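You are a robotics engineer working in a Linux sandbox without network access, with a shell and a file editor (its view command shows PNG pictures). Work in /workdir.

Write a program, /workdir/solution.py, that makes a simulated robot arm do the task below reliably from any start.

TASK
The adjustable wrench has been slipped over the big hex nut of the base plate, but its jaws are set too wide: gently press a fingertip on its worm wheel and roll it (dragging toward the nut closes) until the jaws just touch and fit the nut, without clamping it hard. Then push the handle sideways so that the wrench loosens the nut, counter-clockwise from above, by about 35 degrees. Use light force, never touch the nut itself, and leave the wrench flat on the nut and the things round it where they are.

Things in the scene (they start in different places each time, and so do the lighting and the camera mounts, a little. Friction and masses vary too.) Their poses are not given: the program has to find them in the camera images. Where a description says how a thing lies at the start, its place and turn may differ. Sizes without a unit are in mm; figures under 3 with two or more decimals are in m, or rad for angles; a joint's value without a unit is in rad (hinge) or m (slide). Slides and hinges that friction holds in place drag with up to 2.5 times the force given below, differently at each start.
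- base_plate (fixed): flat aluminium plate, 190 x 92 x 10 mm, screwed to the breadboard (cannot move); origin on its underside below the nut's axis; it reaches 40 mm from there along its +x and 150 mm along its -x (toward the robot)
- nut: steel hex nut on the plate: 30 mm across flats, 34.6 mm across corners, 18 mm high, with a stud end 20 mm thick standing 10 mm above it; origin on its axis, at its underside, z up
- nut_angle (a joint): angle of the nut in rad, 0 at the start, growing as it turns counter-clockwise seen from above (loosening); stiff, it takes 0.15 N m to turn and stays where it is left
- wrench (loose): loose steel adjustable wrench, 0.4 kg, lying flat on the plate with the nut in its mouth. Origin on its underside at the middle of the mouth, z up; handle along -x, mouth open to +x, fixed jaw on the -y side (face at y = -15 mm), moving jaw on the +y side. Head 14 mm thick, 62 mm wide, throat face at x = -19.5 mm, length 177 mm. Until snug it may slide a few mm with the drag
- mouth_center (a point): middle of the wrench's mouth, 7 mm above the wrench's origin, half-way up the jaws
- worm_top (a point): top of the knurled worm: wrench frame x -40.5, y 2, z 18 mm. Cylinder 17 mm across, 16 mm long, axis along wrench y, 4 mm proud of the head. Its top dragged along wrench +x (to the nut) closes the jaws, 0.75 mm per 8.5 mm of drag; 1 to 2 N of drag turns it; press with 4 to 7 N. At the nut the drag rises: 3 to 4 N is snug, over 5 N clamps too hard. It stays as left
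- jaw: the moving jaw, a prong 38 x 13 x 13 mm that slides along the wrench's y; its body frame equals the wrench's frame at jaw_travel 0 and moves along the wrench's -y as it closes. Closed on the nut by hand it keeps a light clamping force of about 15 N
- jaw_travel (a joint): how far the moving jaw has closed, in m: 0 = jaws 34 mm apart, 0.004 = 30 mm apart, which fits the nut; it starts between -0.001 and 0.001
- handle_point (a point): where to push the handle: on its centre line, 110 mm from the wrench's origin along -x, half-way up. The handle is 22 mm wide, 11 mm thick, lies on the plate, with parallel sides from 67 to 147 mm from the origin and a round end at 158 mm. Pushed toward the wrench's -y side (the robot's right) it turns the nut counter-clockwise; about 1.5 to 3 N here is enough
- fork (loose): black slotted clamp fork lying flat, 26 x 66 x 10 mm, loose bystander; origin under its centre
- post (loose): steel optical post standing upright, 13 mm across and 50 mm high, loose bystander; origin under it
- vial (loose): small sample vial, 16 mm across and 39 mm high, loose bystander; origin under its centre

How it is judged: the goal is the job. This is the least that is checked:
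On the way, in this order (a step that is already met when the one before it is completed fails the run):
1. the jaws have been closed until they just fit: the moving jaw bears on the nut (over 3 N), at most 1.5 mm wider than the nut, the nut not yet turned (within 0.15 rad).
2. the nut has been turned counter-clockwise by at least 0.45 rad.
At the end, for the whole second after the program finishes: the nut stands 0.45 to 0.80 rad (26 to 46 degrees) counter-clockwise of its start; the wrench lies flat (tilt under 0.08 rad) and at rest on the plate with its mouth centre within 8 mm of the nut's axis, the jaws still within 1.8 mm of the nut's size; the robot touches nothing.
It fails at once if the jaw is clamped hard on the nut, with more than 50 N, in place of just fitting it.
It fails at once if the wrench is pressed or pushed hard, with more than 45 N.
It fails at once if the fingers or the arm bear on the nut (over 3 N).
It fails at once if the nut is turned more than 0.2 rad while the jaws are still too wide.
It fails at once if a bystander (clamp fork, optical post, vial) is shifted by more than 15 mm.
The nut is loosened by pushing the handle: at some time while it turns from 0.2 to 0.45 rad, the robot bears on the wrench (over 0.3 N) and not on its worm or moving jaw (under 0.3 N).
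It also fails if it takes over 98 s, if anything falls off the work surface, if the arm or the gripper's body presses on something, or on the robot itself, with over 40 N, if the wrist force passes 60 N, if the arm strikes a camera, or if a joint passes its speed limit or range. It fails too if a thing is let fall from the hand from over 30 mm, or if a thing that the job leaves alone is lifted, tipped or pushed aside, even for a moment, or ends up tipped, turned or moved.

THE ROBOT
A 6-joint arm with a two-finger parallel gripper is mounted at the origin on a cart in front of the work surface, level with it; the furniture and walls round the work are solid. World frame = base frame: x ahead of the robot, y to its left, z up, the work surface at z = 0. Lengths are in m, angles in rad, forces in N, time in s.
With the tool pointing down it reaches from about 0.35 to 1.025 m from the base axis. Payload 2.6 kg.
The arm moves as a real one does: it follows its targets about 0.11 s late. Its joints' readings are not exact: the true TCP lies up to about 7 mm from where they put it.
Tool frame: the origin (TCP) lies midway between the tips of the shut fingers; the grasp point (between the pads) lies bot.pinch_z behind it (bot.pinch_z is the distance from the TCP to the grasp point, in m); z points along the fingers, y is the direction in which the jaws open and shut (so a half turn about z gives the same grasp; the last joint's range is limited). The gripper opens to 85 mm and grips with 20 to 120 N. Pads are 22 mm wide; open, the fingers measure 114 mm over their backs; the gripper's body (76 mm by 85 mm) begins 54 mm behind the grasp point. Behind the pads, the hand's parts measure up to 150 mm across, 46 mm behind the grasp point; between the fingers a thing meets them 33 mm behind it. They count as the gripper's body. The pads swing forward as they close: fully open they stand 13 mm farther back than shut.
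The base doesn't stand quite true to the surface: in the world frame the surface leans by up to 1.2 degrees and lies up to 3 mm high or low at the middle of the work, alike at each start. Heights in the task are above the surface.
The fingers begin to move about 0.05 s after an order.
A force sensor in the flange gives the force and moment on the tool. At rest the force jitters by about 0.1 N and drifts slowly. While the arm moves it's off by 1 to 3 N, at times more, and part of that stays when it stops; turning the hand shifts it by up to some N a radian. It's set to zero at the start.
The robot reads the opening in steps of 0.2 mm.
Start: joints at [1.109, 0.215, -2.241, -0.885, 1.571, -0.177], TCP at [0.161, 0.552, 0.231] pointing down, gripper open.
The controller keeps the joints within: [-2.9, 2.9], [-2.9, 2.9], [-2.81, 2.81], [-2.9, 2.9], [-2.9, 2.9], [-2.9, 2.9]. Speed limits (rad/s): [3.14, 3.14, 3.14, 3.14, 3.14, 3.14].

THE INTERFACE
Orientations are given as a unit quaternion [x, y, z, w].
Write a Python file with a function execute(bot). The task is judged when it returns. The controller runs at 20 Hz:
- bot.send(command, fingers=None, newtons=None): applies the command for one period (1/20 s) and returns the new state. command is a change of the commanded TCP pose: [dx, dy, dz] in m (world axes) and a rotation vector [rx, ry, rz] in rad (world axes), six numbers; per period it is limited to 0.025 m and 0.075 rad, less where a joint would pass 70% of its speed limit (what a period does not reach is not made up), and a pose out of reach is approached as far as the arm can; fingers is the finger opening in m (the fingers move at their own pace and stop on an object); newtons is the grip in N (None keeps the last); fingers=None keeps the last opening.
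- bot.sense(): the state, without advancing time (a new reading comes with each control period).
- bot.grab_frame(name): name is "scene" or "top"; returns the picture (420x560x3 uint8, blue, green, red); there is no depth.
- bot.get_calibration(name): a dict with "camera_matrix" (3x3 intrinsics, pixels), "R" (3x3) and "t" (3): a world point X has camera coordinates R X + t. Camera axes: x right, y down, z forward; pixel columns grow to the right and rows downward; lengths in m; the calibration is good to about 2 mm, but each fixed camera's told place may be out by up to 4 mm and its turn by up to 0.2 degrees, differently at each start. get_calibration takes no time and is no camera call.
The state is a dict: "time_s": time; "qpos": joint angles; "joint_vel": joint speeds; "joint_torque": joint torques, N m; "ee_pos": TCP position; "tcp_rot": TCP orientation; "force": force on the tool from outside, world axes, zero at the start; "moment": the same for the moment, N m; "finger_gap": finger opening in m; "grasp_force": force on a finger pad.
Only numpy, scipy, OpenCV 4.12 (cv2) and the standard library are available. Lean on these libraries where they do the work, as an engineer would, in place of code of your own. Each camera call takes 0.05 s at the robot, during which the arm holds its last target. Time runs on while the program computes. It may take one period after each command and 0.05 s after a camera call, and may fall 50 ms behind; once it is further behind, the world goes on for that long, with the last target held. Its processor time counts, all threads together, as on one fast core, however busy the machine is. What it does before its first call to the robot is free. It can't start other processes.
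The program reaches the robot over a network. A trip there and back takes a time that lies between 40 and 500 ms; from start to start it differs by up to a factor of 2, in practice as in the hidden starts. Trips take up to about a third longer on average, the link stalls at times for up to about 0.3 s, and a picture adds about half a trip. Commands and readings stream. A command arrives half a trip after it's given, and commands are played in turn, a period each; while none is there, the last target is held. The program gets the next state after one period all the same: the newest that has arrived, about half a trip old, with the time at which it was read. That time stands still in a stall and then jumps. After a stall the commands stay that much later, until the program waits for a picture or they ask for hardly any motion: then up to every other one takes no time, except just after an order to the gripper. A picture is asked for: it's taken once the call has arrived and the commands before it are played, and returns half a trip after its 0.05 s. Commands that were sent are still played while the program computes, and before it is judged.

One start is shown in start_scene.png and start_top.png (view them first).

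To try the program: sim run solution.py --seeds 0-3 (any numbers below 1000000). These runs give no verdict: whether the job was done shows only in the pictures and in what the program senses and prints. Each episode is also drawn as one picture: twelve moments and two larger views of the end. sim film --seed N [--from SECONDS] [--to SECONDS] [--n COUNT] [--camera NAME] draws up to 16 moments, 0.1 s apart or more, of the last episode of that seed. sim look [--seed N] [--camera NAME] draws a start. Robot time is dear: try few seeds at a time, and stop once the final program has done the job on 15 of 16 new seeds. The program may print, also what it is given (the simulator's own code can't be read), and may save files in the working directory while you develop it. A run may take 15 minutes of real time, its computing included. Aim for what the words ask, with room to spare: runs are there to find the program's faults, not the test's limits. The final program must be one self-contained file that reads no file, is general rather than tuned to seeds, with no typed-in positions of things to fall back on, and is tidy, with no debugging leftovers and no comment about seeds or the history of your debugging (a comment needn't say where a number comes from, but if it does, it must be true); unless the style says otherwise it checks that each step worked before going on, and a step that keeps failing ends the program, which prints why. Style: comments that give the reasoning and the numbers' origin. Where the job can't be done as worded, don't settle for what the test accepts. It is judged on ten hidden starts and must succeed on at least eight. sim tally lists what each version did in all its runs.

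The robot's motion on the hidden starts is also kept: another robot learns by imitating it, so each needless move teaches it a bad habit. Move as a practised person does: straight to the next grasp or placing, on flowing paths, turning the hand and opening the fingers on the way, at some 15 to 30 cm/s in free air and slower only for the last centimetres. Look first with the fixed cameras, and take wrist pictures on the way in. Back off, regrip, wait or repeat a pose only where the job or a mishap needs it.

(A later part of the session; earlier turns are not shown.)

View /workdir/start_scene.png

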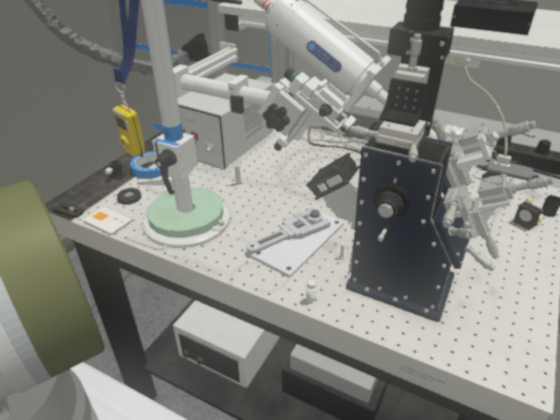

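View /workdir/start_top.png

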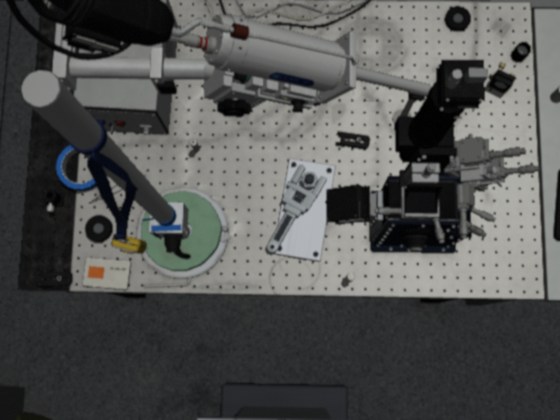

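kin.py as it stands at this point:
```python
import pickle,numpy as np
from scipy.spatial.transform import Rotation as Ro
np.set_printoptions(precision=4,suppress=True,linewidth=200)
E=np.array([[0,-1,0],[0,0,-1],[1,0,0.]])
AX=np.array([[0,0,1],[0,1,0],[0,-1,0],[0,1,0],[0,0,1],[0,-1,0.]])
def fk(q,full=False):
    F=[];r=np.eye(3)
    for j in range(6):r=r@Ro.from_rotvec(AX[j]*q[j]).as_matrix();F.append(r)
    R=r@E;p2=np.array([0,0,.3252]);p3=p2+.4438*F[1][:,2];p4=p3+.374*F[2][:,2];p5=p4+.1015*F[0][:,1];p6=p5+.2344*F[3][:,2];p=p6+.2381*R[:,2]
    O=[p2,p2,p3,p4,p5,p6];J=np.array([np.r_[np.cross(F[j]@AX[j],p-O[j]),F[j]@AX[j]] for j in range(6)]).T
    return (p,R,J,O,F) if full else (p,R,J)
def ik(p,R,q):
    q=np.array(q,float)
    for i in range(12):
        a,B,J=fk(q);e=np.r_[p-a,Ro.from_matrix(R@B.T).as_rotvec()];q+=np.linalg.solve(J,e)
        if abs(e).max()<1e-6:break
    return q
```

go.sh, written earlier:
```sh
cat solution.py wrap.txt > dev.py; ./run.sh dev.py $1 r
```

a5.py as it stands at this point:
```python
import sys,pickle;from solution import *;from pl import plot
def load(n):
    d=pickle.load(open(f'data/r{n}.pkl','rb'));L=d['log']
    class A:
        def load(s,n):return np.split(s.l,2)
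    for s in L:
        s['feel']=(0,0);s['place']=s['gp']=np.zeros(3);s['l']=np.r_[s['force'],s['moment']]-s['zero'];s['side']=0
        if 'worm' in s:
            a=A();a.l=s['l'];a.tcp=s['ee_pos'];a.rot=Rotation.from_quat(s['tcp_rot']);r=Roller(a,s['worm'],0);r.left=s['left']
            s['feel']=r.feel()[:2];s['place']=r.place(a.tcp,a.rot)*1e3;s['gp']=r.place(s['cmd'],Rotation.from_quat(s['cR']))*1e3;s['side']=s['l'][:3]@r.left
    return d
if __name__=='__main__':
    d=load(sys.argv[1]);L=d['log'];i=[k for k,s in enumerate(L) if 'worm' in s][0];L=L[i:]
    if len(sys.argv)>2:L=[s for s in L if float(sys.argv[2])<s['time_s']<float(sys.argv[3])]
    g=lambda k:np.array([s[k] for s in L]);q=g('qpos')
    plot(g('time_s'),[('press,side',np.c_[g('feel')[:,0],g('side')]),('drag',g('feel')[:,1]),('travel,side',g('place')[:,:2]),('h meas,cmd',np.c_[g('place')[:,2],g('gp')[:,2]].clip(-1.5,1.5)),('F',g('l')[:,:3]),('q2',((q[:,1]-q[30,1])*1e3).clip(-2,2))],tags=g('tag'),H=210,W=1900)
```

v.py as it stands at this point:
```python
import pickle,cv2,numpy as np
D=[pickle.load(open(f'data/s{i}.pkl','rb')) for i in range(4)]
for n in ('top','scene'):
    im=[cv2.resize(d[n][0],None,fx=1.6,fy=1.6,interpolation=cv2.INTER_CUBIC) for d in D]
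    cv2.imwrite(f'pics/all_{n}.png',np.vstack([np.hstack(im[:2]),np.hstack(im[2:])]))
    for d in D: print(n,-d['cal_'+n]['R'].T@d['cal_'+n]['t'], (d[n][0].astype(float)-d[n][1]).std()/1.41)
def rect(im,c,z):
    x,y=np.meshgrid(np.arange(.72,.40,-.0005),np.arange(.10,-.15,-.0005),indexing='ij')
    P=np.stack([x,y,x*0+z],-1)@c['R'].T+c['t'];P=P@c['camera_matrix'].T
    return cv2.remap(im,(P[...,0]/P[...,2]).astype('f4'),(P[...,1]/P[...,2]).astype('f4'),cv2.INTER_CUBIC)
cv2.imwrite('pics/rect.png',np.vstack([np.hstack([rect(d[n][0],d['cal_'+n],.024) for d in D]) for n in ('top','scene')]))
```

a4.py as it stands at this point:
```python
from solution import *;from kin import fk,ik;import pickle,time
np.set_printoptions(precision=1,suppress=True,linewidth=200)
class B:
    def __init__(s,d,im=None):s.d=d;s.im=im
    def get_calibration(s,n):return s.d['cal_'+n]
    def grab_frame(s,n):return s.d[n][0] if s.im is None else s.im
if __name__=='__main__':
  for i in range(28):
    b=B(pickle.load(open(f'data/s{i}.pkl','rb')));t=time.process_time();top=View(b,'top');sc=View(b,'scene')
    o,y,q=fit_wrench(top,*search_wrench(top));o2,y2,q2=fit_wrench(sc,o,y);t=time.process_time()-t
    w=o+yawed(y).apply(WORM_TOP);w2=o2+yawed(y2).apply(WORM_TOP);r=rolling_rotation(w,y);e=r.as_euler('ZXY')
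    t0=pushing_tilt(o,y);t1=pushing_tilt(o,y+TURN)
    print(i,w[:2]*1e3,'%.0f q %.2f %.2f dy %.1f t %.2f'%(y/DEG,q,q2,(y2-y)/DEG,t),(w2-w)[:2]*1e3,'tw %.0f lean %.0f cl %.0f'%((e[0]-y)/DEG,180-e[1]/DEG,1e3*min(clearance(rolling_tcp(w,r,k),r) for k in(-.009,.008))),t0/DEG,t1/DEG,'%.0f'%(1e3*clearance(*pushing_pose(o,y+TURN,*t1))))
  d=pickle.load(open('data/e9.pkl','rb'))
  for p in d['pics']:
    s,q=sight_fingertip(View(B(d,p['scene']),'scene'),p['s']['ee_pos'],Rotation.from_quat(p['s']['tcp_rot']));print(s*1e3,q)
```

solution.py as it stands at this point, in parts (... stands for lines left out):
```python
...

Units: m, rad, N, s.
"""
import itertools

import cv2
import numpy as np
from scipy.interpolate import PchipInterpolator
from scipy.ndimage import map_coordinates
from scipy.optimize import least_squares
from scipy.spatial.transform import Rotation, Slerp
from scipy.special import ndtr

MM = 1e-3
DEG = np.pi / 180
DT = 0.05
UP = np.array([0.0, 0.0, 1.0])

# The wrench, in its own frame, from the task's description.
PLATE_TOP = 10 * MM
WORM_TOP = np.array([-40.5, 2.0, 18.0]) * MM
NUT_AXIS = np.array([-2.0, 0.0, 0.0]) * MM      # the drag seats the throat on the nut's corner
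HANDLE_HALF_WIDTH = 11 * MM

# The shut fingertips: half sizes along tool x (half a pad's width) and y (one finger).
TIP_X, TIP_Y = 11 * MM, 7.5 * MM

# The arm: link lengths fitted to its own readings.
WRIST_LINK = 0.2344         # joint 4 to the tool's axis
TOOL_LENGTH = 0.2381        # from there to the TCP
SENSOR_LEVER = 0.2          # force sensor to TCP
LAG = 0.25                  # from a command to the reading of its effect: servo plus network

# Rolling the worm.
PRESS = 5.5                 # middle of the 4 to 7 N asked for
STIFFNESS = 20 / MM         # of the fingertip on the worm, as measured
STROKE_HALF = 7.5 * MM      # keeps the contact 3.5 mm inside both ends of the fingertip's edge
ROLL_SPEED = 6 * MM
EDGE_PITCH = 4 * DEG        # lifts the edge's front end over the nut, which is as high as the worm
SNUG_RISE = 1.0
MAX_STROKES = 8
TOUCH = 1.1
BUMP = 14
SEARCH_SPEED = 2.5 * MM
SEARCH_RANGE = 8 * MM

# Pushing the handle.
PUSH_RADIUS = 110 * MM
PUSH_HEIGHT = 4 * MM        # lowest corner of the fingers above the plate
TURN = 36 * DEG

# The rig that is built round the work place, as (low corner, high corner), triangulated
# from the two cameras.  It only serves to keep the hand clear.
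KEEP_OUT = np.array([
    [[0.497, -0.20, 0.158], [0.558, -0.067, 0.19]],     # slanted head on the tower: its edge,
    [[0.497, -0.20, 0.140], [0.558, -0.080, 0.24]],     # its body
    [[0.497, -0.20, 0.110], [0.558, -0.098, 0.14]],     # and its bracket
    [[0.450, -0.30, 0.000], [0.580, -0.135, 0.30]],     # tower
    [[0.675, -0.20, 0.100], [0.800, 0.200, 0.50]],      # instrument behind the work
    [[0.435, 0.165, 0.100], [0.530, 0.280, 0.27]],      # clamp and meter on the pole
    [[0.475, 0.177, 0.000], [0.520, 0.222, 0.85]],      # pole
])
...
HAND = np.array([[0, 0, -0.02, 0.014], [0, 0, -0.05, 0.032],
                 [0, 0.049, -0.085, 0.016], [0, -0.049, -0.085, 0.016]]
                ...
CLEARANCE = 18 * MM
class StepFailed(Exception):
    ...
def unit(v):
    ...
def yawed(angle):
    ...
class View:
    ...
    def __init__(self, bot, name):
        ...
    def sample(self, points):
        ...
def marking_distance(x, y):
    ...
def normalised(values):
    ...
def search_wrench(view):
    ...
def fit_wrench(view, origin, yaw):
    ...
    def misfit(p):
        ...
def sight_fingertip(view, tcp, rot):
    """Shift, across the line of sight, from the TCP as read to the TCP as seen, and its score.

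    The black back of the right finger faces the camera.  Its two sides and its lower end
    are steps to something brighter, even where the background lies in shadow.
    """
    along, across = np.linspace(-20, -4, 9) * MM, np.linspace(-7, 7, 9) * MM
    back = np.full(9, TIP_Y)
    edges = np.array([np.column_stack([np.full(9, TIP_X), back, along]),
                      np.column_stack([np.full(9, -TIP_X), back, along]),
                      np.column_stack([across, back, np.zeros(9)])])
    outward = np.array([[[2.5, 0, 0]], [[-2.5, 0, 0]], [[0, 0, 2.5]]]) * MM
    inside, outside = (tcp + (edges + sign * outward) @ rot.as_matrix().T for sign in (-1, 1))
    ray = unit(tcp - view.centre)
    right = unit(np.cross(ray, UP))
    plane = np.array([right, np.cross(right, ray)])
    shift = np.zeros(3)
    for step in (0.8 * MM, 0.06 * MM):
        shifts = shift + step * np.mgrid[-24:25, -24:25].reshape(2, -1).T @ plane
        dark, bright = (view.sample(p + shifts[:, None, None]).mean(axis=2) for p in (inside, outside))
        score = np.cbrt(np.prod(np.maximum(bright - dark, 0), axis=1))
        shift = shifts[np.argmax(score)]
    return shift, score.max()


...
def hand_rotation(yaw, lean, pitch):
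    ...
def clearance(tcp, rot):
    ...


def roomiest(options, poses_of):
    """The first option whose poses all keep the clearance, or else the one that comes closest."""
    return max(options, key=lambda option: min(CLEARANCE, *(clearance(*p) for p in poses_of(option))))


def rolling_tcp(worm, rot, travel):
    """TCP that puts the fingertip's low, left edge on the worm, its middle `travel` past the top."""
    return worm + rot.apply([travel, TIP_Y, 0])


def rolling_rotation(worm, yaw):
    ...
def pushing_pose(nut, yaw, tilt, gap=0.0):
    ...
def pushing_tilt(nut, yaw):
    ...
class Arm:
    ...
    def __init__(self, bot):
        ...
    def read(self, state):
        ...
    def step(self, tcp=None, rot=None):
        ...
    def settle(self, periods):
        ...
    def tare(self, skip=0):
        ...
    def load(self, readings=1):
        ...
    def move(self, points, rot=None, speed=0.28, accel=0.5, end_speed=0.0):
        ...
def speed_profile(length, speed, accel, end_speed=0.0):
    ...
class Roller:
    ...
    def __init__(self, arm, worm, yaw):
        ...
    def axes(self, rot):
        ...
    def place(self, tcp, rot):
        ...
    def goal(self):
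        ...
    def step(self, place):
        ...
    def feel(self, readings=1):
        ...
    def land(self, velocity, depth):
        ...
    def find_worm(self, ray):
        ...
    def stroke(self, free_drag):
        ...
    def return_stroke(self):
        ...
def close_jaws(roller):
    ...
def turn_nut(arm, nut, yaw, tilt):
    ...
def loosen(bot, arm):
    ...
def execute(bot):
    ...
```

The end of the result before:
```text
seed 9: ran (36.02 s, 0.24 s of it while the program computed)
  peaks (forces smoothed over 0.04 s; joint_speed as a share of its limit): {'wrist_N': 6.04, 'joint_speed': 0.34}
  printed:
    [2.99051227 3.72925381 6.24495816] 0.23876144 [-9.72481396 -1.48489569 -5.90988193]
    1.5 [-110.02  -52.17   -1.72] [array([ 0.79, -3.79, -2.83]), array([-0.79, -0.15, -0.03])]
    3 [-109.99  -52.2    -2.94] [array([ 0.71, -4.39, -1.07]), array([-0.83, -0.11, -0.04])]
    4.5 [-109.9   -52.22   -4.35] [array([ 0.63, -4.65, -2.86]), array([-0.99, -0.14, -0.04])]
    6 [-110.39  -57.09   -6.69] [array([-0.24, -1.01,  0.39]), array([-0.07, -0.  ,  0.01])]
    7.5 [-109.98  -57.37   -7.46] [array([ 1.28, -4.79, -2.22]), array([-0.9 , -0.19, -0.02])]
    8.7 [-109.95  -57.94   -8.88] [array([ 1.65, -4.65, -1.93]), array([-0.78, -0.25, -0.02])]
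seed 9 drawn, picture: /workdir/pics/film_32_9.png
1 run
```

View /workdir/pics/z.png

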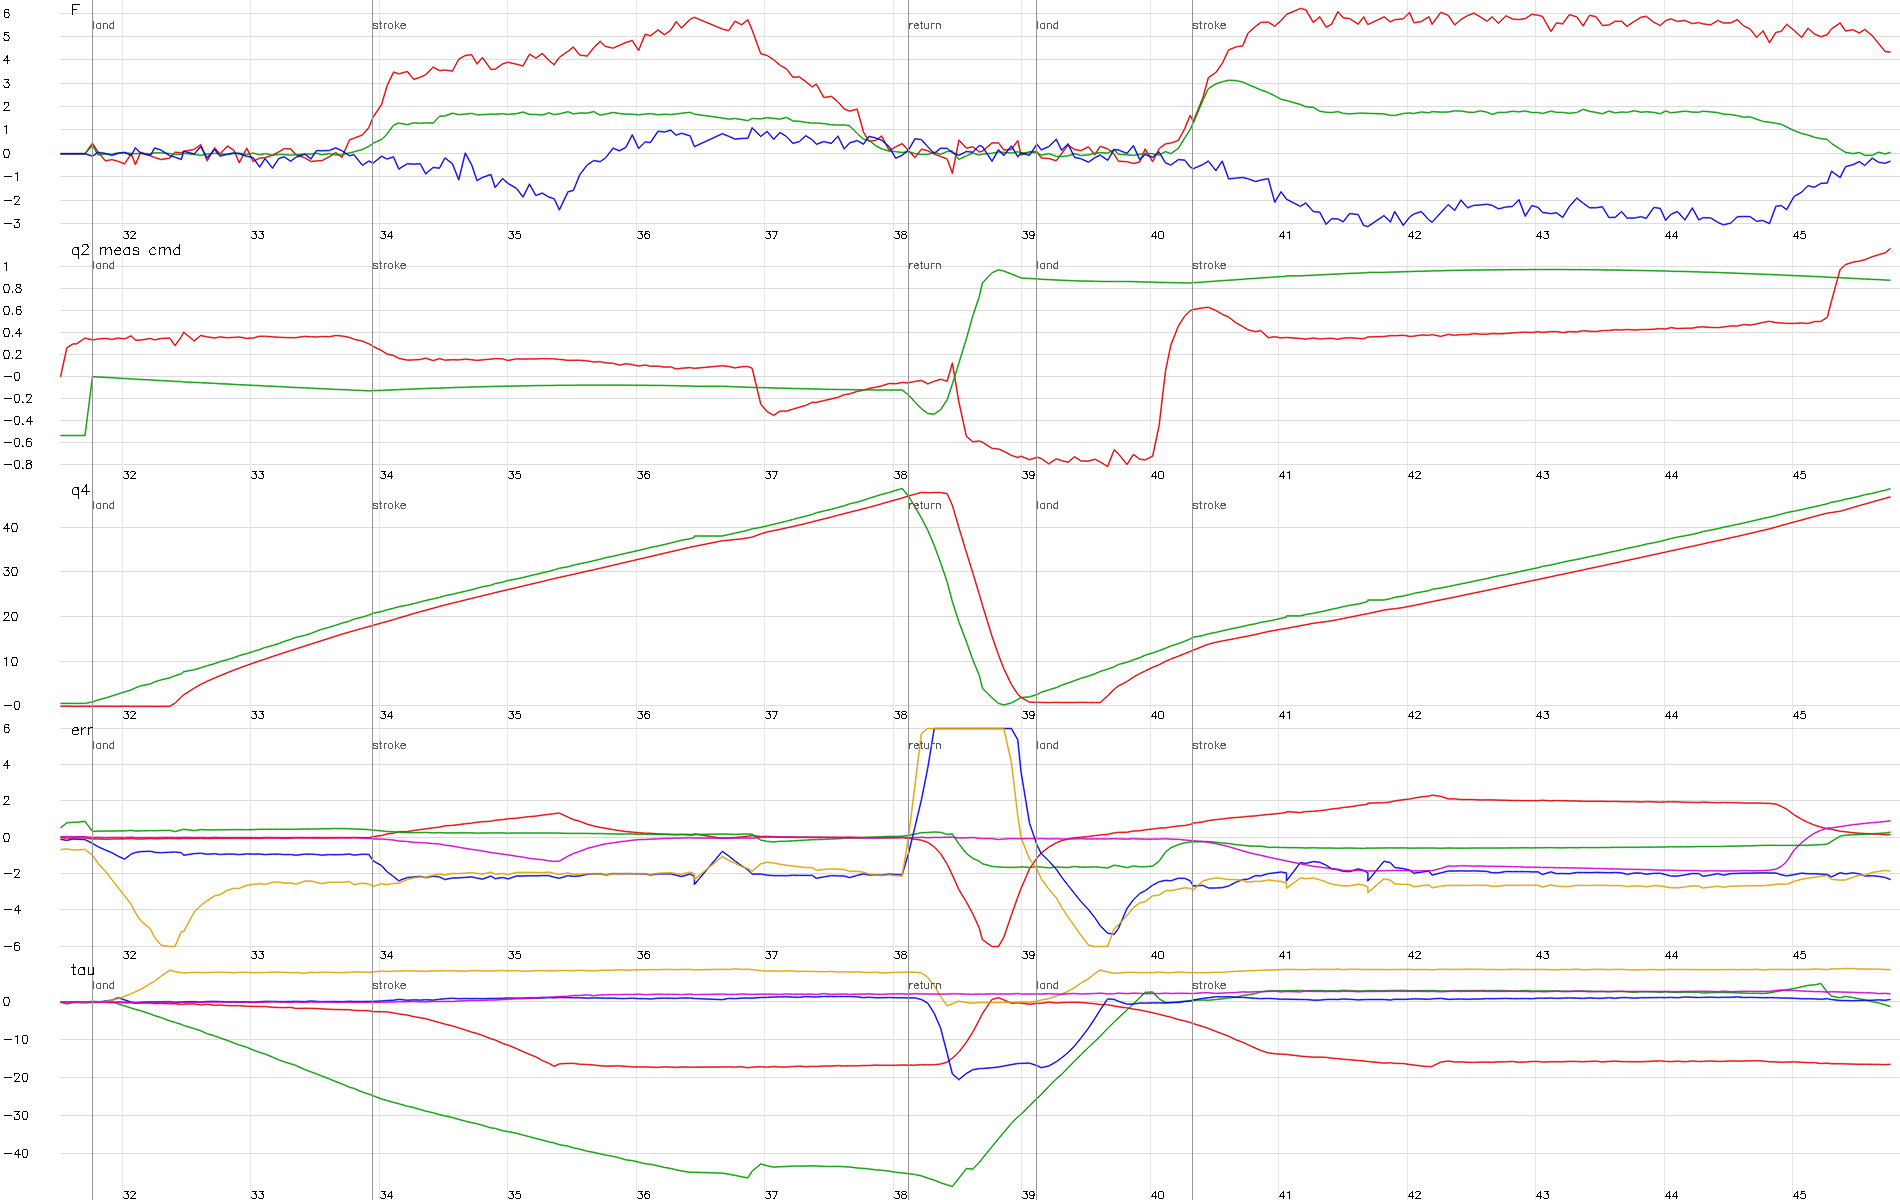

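```bash
cd /workdir; python3 - <<'E'
s=open('solution.py').read()
a=s.index('# The wrench, in its own frame');b=s.index('# The rig that is built')
s=s[:a]+'''# The wrench, in its own frame, from the task's description.
PLATE_TOP = 10 * MM
WORM_TOP = np.array([-40.5, 2.0, 18.0]) * MM
HANDLE_HALF_WIDTH = 11 * MM
SEATING = np.array([2.0, 0.0, 0.0]) * MM    # the first drag slides its throat up to the nut's corner

# The shut fingertips, as half sizes along tool x and y, felt out on the worm and the plate.
PAD_X = 11 * MM             # half a pad's width, as given
FLAT_X = 6.2 * MM           # the tip's end is flat this far and rounded beyond
TIP_Y = 7 * MM
BACK_Y = 12.5 * MM          # some 5.5 mm up, the fingers step out to this

# The arm; lengths fitted to its own readings of joints and TCP.
SHOULDER_HEIGHT, SIDE_OFFSET = 0.3252, 0.1015
UPPER_ARM, FOREARM, WRIST_LINK, TOOL_LENGTH = 0.4438, 0.374, 0.2344, 0.2381
SENSOR_LEVER = 0.205        # force sensor to TCP: moment over force in contacts at the tip
BUMP = 12                   # a force that no step of the job needs

# Rolling the worm.
PRESS = 5.5                 # middle of the 4 to 7 N asked for
TOUCH = 1.2                 # five times the force's jitter in slow motion
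STIFFNESS = 9 / MM          # of arm and fingertip on the worm, as measured
SEARCH_SPEED = 2.5 * MM     # stopping 0.25 s late (servo and network) then adds about one PRESS
SEARCH_RANGE = 7 * MM       # the joints' readings may be out by this much
STROKE_HALF = 5 * MM        # stays on the flat of the tip, where the drag is the worm's alone
ROLL_SPEED = 5 * MM
EDGE_PITCH = 4 * DEG        # lifts the tip's front over the nut, which is as high as the worm
SNUG_RISE = 1.3
MAX_STROKES = 10

# Pushing the handle.
PUSH_RADIUS = 112 * MM
PUSH_HEIGHT = 7 * MM        # of the pushing corner: the far corner then clears the plate
PUSH_GAP = 14 * MM          # room for the fingers' step and for the handle's swing as the jaws close
TURN = 36 * DEG

'''+s[b:]
s=s.replace('TIP_X), back','PAD_X), back').replace('import PchipInterpolator','import BPoly')
s=s[:s.index('def rolling_tcp')]+'''def rolling_tcp(worm, rot, travel=0.0):
    """TCP that puts the fingertip's low, left edge on the worm, its middle `travel` past the top."""
    return worm + rot.apply([travel, TIP_Y, 0])


def rolling_rotation(worm, yaw):
    """Some lean is always wanted: it picks the edge and takes the wrist out of the camera's way."""
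    options = [hand_rotation(yaw, lean * DEG, EDGE_PITCH) for lean in range(10, 25, 2)]
    return roomiest(options, lambda rot: [(rolling_tcp(worm, rot, s), rot) for s in (-PAD_X, PAD_X)])


def pushing_pose(nut, yaw, tilt):
    """Pose with the fingertip's nearest corner on the left side of a handle at `yaw`."""
    corners = hand_rotation(0, *tilt).apply([[-FLAT_X, TIP_Y, 0], [FLAT_X, TIP_Y, 0]])
    _, y, z = corners.min(axis=0)
    place = [-PUSH_RADIUS, HANDLE_HALF_WIDTH - y, PUSH_HEIGHT - z]
    return nut + yawed(yaw).apply(place), hand_rotation(yaw, *tilt)


def pushing_tilt(nut, yaw):
    """The least lean and pitch that keep the hand clear all through the turn."""
    options = sorted(itertools.product(np.array([7, 10, 13, 15]) * DEG, np.arange(-16, 13, 4) * DEG),
                     key=lambda tilt: np.hypot(tilt[0], tilt[1] - EDGE_PITCH))
    return roomiest(options, lambda tilt: [pushing_pose(nut, yaw + turn, tilt)
                                           for turn in (-PUSH_GAP / PUSH_RADIUS, TURN)])


def arm_angles(tcp, rot):
    """Angles of base and shoulder for a pose of the tool."""
    axis = rot.apply(UP)
    wrist = tcp - TOOL_LENGTH * axis
    base = np.arctan2(wrist[1], wrist[0]) - np.arcsin(SIDE_OFFSET / np.hypot(*wrist[:2]))
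    out = np.array([np.cos(base), np.sin(base), 0])
    link = unit(np.array([-axis[2], axis @ out]))
    joint4 = [wrist @ out, wrist[2] - SHOULDER_HEIGHT] - WRIST_LINK * link
    span = np.linalg.norm(joint4)
    bend = np.arccos((UPPER_ARM ** 2 + span ** 2 - FOREARM ** 2) / (2 * UPPER_ARM * span))
    return base, np.arctan2(*joint4) - bend


# ---------------------------------------------------------------- motion

def speed_profile(length, speed, accel, end_speed=0.0):
    """Distance covered after each period: speed up, cruise, slow down."""
    s = np.linspace(0, length, 400)
    middle = (s[1:] + s[:-1]) / 2
    v = np.sqrt(np.minimum(2 * accel * middle, end_speed ** 2 + 2 * accel * (length - middle)))
    t = np.r_[0, np.cumsum(np.diff(s) / np.minimum(v, speed))]
    return np.interp(np.linspace(0, t[-1], int(np.ceil(t[-1] / DT)) + 1)[1:], t, s)


class Arm:
    """Keeps the commanded pose, which the robot only takes as changes, and the sensor's zero."""

    def __init__(self, bot):
        self.bot = bot
        self.loads, self.zero, self.time = [], np.zeros(6), -np.inf
        self.read(bot.sense())
        self.goal, self.goal_rot = self.tcp, self.rot

    def read(self, state):
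        self.tcp, self.rot = np.array(state["ee_pos"]), Rotation.from_quat(state["tcp_rot"])
        self.finger_gap = state["finger_gap"]
        self.fresh = state["time_s"] > self.time        # not so while the link stalls
        self.time = state["time_s"]
        if self.fresh:
            self.loads.append(np.r_[state["force"], state["moment"]])

    def step(self, tcp, rot):
        """Command a pose for one period, with the fingers shut."""
        change = np.r_[tcp - self.goal, (rot * self.goal_rot.inv()).as_rotvec()]
        self.goal, self.goal_rot = tcp, rot
        self.read(self.bot.send(change, fingers=0.0, newtons=40))

    def settle(self):
        """Let the arm catch up with its commands."""
        for _ in range(30):
            before = self.tcp
            self.step(self.goal, self.goal_rot)
            if self.fresh and np.linalg.norm(self.tcp - before) < 0.15 * MM:
                return

    def tare(self, skip=0):
        """Zero on the recent readings but the last `skip`, in which a contact may be building up."""
        self.zero = np.median(self.loads[-9 - skip:len(self.loads) - skip], axis=0)

    def load(self, readings=1):
        """Force and moment, averaged over the last readings."""
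        return np.split(np.mean(self.loads[-readings:], axis=0) - self.zero, 2)

    def move(self, poses, speed, accel, end_speed=0.0):
        """Fly a Bezier curve: `poses` are its control poses, and the last is its end."""
        start_rot, start_force = self.goal_rot, self.load(3)[0]
        controls = [np.r_[tcp, (rot * start_rot.inv()).as_rotvec()]
                    for tcp, rot in [(self.goal, start_rot), *poses]]
        curve = BPoly(np.array(controls)[:, None], [0, 1])
        u = np.linspace(0, 1, 200)
        arc = np.r_[0, np.cumsum(np.linalg.norm(np.diff(curve(u)[:, :3], axis=0), axis=1))]
        for pose in curve(np.interp(speed_profile(arc[-1], speed, accel, end_speed), arc, u)):
            self.step(pose[:3], Rotation.from_rotvec(pose[3:]) * start_rot)
            if np.linalg.norm(self.load(2)[0]) > np.linalg.norm(start_force) + BUMP:
                raise StepFailed("the hand met something on its way")


class Roller:
    """Works the worm with the fingertip's edge.

    The edge's place is (travel, side, height) from the worm's top: along the edge, along
    the worm's axis and square to both.
    """

    def __init__(self, arm, worm, yaw):
        self.arm, self.worm = arm, worm
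        self.left = yawed(yaw).apply([0, 1, 0])
        self.shoulder = arm_angles(arm.goal, arm.goal_rot)[1]

    def axes(self, rot):
        edge = rot.apply([1, 0, 0])
        normal = unit(np.cross(edge, self.left))
        return np.array([edge, np.cross(normal, edge), normal])

    def place(self, tcp, rot):
        return self.axes(rot) @ (tcp - rolling_tcp(self.worm, rot))

    @property
    def goal(self):
        return self.place(self.arm.goal, self.arm.goal_rot)

    def step(self, place):
        """Move the edge with elbow and wrist while the shoulder rests.

        A joint sticks for a while when it reverses, the shoulder worst, and that upsets the
        press.  If the hand may nod a little, the shoulder need not move at all, and elbow
        and wrist keep their direction from the landing to the end of the stroke.
        """
        def pose(nod):
            rot = Rotation.from_rotvec(nod * axis) * self.arm.goal_rot
            return rolling_tcp(self.worm, rot) + place @ self.axes(rot), rot

        axis = yawed(arm_angles(self.arm.goal, self.arm.goal_rot)[0]).apply([0, 1, 0])
        level, nodded = (arm_angles(*pose(nod))[1] for nod in (0, 1e-3))
        self.arm.step(*pose(1e-3 * (self.shoulder - level) / (nodded - level)))

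    def glide(self, velocity):
        """One period at `velocity`; the edge waits while no readings come."""
        self.step(self.goal + np.asarray(velocity) * DT * self.arm.fresh)

    def feel(self, readings=1):
        """Press, drag and side force.  The last two come from the moment, which is far quieter."""
        force, moment = self.arm.load(readings)
        axes = self.axes(self.arm.rot)
        x, y, z = axes @ (self.worm - self.arm.tcp + self.arm.rot.apply([0, 0, SENSOR_LEVER]))
        press = axes[2] @ force
        return press, -(axes[1] @ moment + x * press) / z, (y * press - axes[0] @ moment) / z

    def land(self, velocity, depth):
        """Glide on until the worm is felt, and return the edge's height at that touch."""
        self.arm.tare()
        for period in itertools.count():
            if self.goal[2] < -depth:
                raise StepFailed("the fingertip did not meet the worm")
            self.glide(velocity)
            if self.feel()[0] > (TOUCH if period > 8 else 2 * TOUCH):   # at first the arm still brakes
                return self.place(self.arm.tcp, self.arm.rot)[2]
            self.arm.tare(skip=3)

    def find_worm(self, ray):
        """Come down the camera's line of sight, and put the worm where on that line it is felt."""
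        direction = self.axes(self.arm.goal_rot) @ ray
        height = self.land(direction / -direction[2] * SEARCH_SPEED, SEARCH_RANGE)
        self.worm = self.worm + ray * height / direction[2]

    def stroke(self, snug_drag):
        """Roll the worm toward the nut.  Returns the drags felt, and whether they rose to snug."""
        drags = []
        while self.goal[0] < STROKE_HALF:
            press, drag, side = self.feel()
            if press > BUMP + PRESS:
                raise StepFailed("the fingertip caught on the wrench")
            # Hold the press, and give way sideways so that the wrench can square up on the nut.
            rise = np.clip(1.5 * (press - PRESS) / STIFFNESS, -1 * MM, 1 * MM)
            self.glide([ROLL_SPEED, 0.3 * MM * side, rise])
            drags.append(drag)
            if self.feel(2)[1] > snug_drag:
                return drags, True
        return drags, False

    def return_stroke(self):
        """Lift, swing back over the worm in one loop and land on it, already moving forward."""
        start, end = self.goal, np.array([-STROKE_HALF - 2 * MM, 0, 1 * MM])
        for k in np.linspace(0, 1, 19)[1:]:
            back = np.clip((k - 0.2) / 0.7, 0, 1)
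            place = start + (end - start) * np.sin(back * np.pi / 2) ** 2
            self.step(place + [0, 0, 2.5 * MM * np.sin(np.pi * k ** 0.6) ** 2])
        self.land(np.array([2.5, 0, -1.5]) * MM, 3 * MM)


def close_jaws(roller):
    free_drag = 2.5
    for stroke in range(MAX_STROKES):
        drags, snug = roller.stroke(free_drag + SNUG_RISE)
        print(f"stroke {stroke + 1}: drag {np.median(drags):.2f} N, at its end {roller.feel()[1]:.2f} N")
        if snug:
            return
        if stroke < 2:
            free_drag = np.median(drags)
        roller.return_stroke()
    raise StepFailed("the drag never rose")


def turn_nut(arm, nut, yaw, tilt):
    """Step down beside the handle, feel for it and push it round.  Returns its final yaw."""
    angle = yaw - PUSH_GAP / PUSH_RADIUS
    beside, rot = pushing_pose(nut, angle, tilt)
    arm.move([(arm.goal + 22 * MM * UP, arm.goal_rot), (beside + 30 * MM * UP, rot),
              (beside + 20 * MM * UP, rot), (beside, rot)], speed=0.15, accel=0.2)
    end, speed = None, 0.0
    for period in itertools.count():
        push = -arm.load(2)[1] @ yawed(angle).apply([-1, 0, 0]) / SENSOR_LEVER
        if end is None:
            if period > 6 and push > 0.8:
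                end = angle - speed * 0.25 / PUSH_RADIUS + TURN
                print("touch", (angle - yaw) / DEG)
            elif angle > yaw + 12 * DEG:
                raise StepFailed("the fingers did not meet the handle")
            else:
                arm.tare(skip=3)
            speed = min(speed + 0.04 * DT, 15 * MM)
        elif angle >= end:
            break
        else:
            speed = min(speed + 0.04 * DT, 35 * MM, np.sqrt(2 * 0.05 * (end - angle) * PUSH_RADIUS) + 2 * MM)
        if np.linalg.norm(arm.load(2)[0]) > BUMP:
            raise StepFailed("the handle does not give way")
        angle += speed * DT / PUSH_RADIUS
        arm.step(*pushing_pose(nut, angle, tilt))
    away = arm.goal + yawed(angle).apply([0, 10 * MM, 0])
    arm.move([(away, arm.goal_rot), (away - arm.goal_rot.apply([0, 0, 0.04]), arm.goal_rot)], speed=0.15, accel=0.2)
    return angle


def fly_in(arm, lookout, rot, yaw):
    arm.move([([0.31, 0.31, 0.24], hand_rotation(0.85 + 0.3 * yaw, 0, 0)),
              ([0.36, 0.0, 0.24], hand_rotation(0.1 + 0.7 * yaw, 0, 0)), (lookout, rot)], speed=0.28, accel=0.5)


def loosen(bot, arm):
    top, scene = View(bot, "top"), View(bot, "scene")
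    origin, yaw, quality = fit_wrench(top, *search_wrench(top))
    seen_origin, seen_yaw, seen_quality = fit_wrench(scene, origin, yaw)
    worm = origin + yawed(yaw).apply(WORM_TOP + SEATING)
    seen_worm = seen_origin + yawed(seen_yaw).apply(WORM_TOP + SEATING + [0, 2 * MM, 0])
    rot = rolling_rotation(worm, yaw)
    tilt = pushing_tilt(origin, yaw)
    ray = unit(seen_worm - scene.centre)

    fly_in(arm, rolling_tcp(worm, rot) + [-0.03, 0.005, 0.045], rot, yaw)
    arm.settle()
    view = View(bot, "scene")
    arm.read(bot.sense())
    arm.goal, arm.goal_rot = arm.tcp, arm.rot
    shift, score = sight_fingertip(view, arm.tcp, arm.rot)
    target = seen_worm - shift
    weight = np.array([1, 1, 2.0])
    target = target + ray * ((worm - target) @ (weight * ray)) / (ray @ (weight * ray))
    print(quality, seen_quality, (shift / MM).round(1), score, ((target - worm) / MM).round(1))

    landing = rolling_tcp(target, rot, -STROKE_HALF)
    entry = landing + ray / ray[2] * SEARCH_RANGE
    arm.move([(entry - 12 * MM * ray, rot), (entry, rot)], speed=0.15, accel=0.2, end_speed=SEARCH_SPEED)
    roller = Roller(arm, target, yaw)
    roller.find_worm(ray)
    print(((roller.worm - target) / MM).round(1), (roller.worm / MM).round(1))
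    close_jaws(roller)
    turn_nut(arm, roller.worm - yawed(yaw).apply(WORM_TOP + SEATING), yaw, tilt)


def execute(bot):
    arm = Arm(bot)
    try:
        loosen(bot, arm)
    except StepFailed as failure:
        print("Stopped:", failure)
'''
open('solution.py','w').write(s)
t=open('a5.py').read()
t=t.replace("r=Roller(a,","a.goal,a.goal_rot=a.tcp,a.rot;r=Roller(a,").replace("s['l'][:3]@r.left","r.feel()[2]")
open('a5.py','w').write(t)
E
cat > a9.py <<'E'
# offline: clearance and joint range along the planned motion
from solution import *;from kin import fk,ik;from a4 import B;import pickle
np.set_printoptions(precision=1,suppress=True,linewidth=200)
for i in range(28):
    d=pickle.load(open(f'data/s{i}.pkl','rb'));b=B(d);b.sense=lambda:d['s'];b.send=lambda *a,**k:d['s'];top=View(b,'top')
    o,y,q=fit_wrench(top,*search_wrench(top));sc=View(b,'scene');o2,y2,q2=fit_wrench(sc,o,y);w=o+yawed(y).apply(WORM_TOP+SEATING);r=rolling_rotation(w,y);tl=pushing_tilt(o,y);ray=unit(w-sc.centre)
    arm=Arm(b);P=[];st=arm.step
    arm.step=lambda p,R:(P.append((p,R)),st(p,R))
    fly_in(arm,rolling_tcp(w,r)+[-.03,.005,.045],r,y);qq=d['s']['qpos'];Q=[]
    for p,R in P:qq=ik(p,R.as_matrix(),qq);Q.append(qq)
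    c=[clearance(*p) for p in P];PP=[pushing_pose(o,y+a*DEG,tl) for a in(-8,10,25,38)];Q2=[ik(p,R.as_matrix(),qq) for p,R in PP]
    print(i,'q %.2f %.2f dy %.1f'%(q,q2,(y2-y)/DEG),'q3 %.3f fly %.0f@%d/%d'%(np.min(Q,0)[2],min(c)*1e3,np.argmin(c),len(c)),'lean %.0f entry %.0f roll %.0f'%(np.arcsin(r.apply([0,1,0])[2])/DEG,1e3*clearance(rolling_tcp(w,r,-.005)+ray/ray[2]*.01,r),1e3*clearance(rolling_tcp(w,r),r)),np.array(tl)/DEG,'push %.0f q3 %.2f'%(1e3*min(clearance(*p) for p in PP),np.min(Q2,0)[2]))
E
python3 a9.py; sh go.sh 9; python3 a5.py 9
```

View /workdir/pics/z.png

```text
0 q 0.87 0.78 dy -0.2 q3 -2.725 fly 12@59/64 lean 10 entry 15 roll 29 [ 15. -16.] push 16 q3 -2.40
1 q 0.90 0.87 dy -0.3 q3 -2.735 fly 6@60/63 lean 10 entry 10 roll 19 [ 15. -16.] push 11 q3 -2.45
2 q 0.91 0.91 dy -0.6 q3 -2.738 fly 34@44/60 lean 10 entry 44 roll 35 [  7. -16.] push 11 q3 -2.47
3 q 0.88 0.95 dy 0.0 q3 -2.707 fly 3@63/65 lean 10 entry 10 roll 25 [15. -4.] push 13 q3 -2.42
4 q 0.94 0.89 dy 0.1 q3 -2.715 fly 24@43/62 lean 10 entry 45 roll 53 [ 7. -4.] push 25 q3 -2.51
5 q 0.92 0.93 dy -0.2 q3 -2.712 fly 27@43/64 lean 10 entry 29 roll 43 [10.  0.] push 16 q3 -2.46
6 q 0.96 0.92 dy -0.3 q3 -2.699 fly 14@59/64 lean 24 entry 14 roll 23 [ 15. -16.] push 10 q3 -2.38
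7 q 0.92 0.82 dy -0.1 q3 -2.726 fly 30@44/61 lean 10 entry 46 roll 37 [  7. -16.] push 13 q3 -2.41
8 q 0.93 0.91 dy -0.1 q3 -2.695 fly 8@61/64 lean 22 entry 11 roll 19 [7. 8.] push 15 q3 -2.59
9 q 0.94 0.94 dy -0.8 q3 -2.733 fly 32@44/61 lean 10 entry 51 roll 43 [  7. -16.] push 17 q3 -2.46
10 q 0.87 0.94 dy -0.1 q3 -2.697 fly 6@63/65 lean 20 entry 10 roll 17 [15.  8.] push 15 q3 -2.54
11 q 0.91 0.84 dy -0.0 q3 -2.728 fly 8@60/63 lean 24 entry 9 roll 18 [13. 12.] push 15 q3 -2.61
12 q 0.88 0.87 dy -0.0 q3 -2.716 fly 24@43/62 lean 10 entry 45 roll 53 [ 7. -4.] push 27 q3 -2.53
13 q 0.87 0.94 dy -0.4 q3 -2.736 fly 36@55/62 lean 10 entry 35 roll 46 [7. 0.] push 14 q3 -2.58
14 q 0.82 0.85 dy -0.2 q3 -2.740 fly 36@40/61 lean 10 entry 52 roll 42 [7. 0.] push 17 q3 -2.57
15 q 0.96 0.93 dy -0.1 q3 -2.718 fly 8@60/64 lean 14 entry 13 roll 20 [ 15. -16.] push 12 q3 -2.40
16 q 0.89 0.83 dy -0.0 q3 -2.698 fly 15@59/64 lean 16 entry 17 roll 26 [7. 4.] push 18 q3 -2.54
17 q 0.94 0.93 dy -0.5 q3 -2.722 fly 25@44/61 lean 10 entry 41 roll 34 [  7. -16.] push 8 q3 -2.42
18 q 0.87 0.85 dy -0.4 q3 -2.700 fly -2@64/65 lean 14 entry 5 roll 12 [15.  4.] push 16 q3 -2.49
19 q 0.89 0.91 dy -0.2 q3 -2.701 fly 17@42/63 lean 10 entry 49 roll 37 [ 7. -4.] push 33 q3 -2.43
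20 q 0.79 0.71 dy -0.4 q3 -2.712 fly 21@43/62 lean 10 entry 49 roll 47 [  7. -12.] push 19 q3 -2.40
21 q 0.91 0.87 dy 0.0 q3 -2.699 fly 16@42/64 lean 10 entry 40 roll 29 [7. 4.] push 23 q3 -2.50
22 q 0.95 0.92 dy -0.5 q3 -2.718 fly 20@61/62 lean 10 entry 31 roll 25 [ 7. 12.] push 7 q3 -2.53
23 q 0.91 0.94 dy 0.1 q3 -2.757 fly 46@43/60 lean 10 entry 37 roll 43 [7. 4.] push 22 q3 -2.70
24 q 0.94 0.94 dy -0.0 q3 -2.741 fly 38@43/61 lean 10 entry 34 roll 39 [7. 4.] push 19 q3 -2.69
25 q 0.88 0.83 dy -0.6 q3 -2.748 fly 40@44/60 lean 10 entry 49 roll 46 [ 7. -8.] push 18 q3 -2.59
26 q 0.91 0.86 dy 0.0 q3 -2.725 fly 21@61/62 lean 12 entry 18 roll 25 [7. 4.] push 38 q3 -2.65
27 q 0.93 0.94 dy 0.1 q3 -2.742 fly 8@59/63 lean 14 entry 12 roll 20 [15. 12.] push 8 q3 -2.60
seed 9: ran (35.01 s, 0.24 s of it while the program computed)
  peaks (forces smoothed over 0.04 s; joint_speed as a share of its limit): {'wrist_N': 11.5, 'joint_speed': 0.33}
  printed:
    0.9415577570795677 0.942143906981266 [2.7 3.3 5.6] 0.23927923 [-9.2 -0.9 -5.5]
    [-1.6 -0.9  1.4] [529.8  38.3  23.9]
    stroke 1: drag 1.82 N, at its end 1.90 N
    stroke 2: drag 2.21 N, at its end 2.27 N
    stroke 3: drag 1.82 N, at its end 1.78 N
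    stroke 4: drag 2.26 N, at its end 2.35 N
    stroke 5: drag 1.97 N, at its end 2.19 N
    stroke 6: drag 2.72 N, at its end 3.86 N
    touch 1.5602868528116016
seed 9 drawn, picture: /workdir/pics/film_33_9.png
1 run
```

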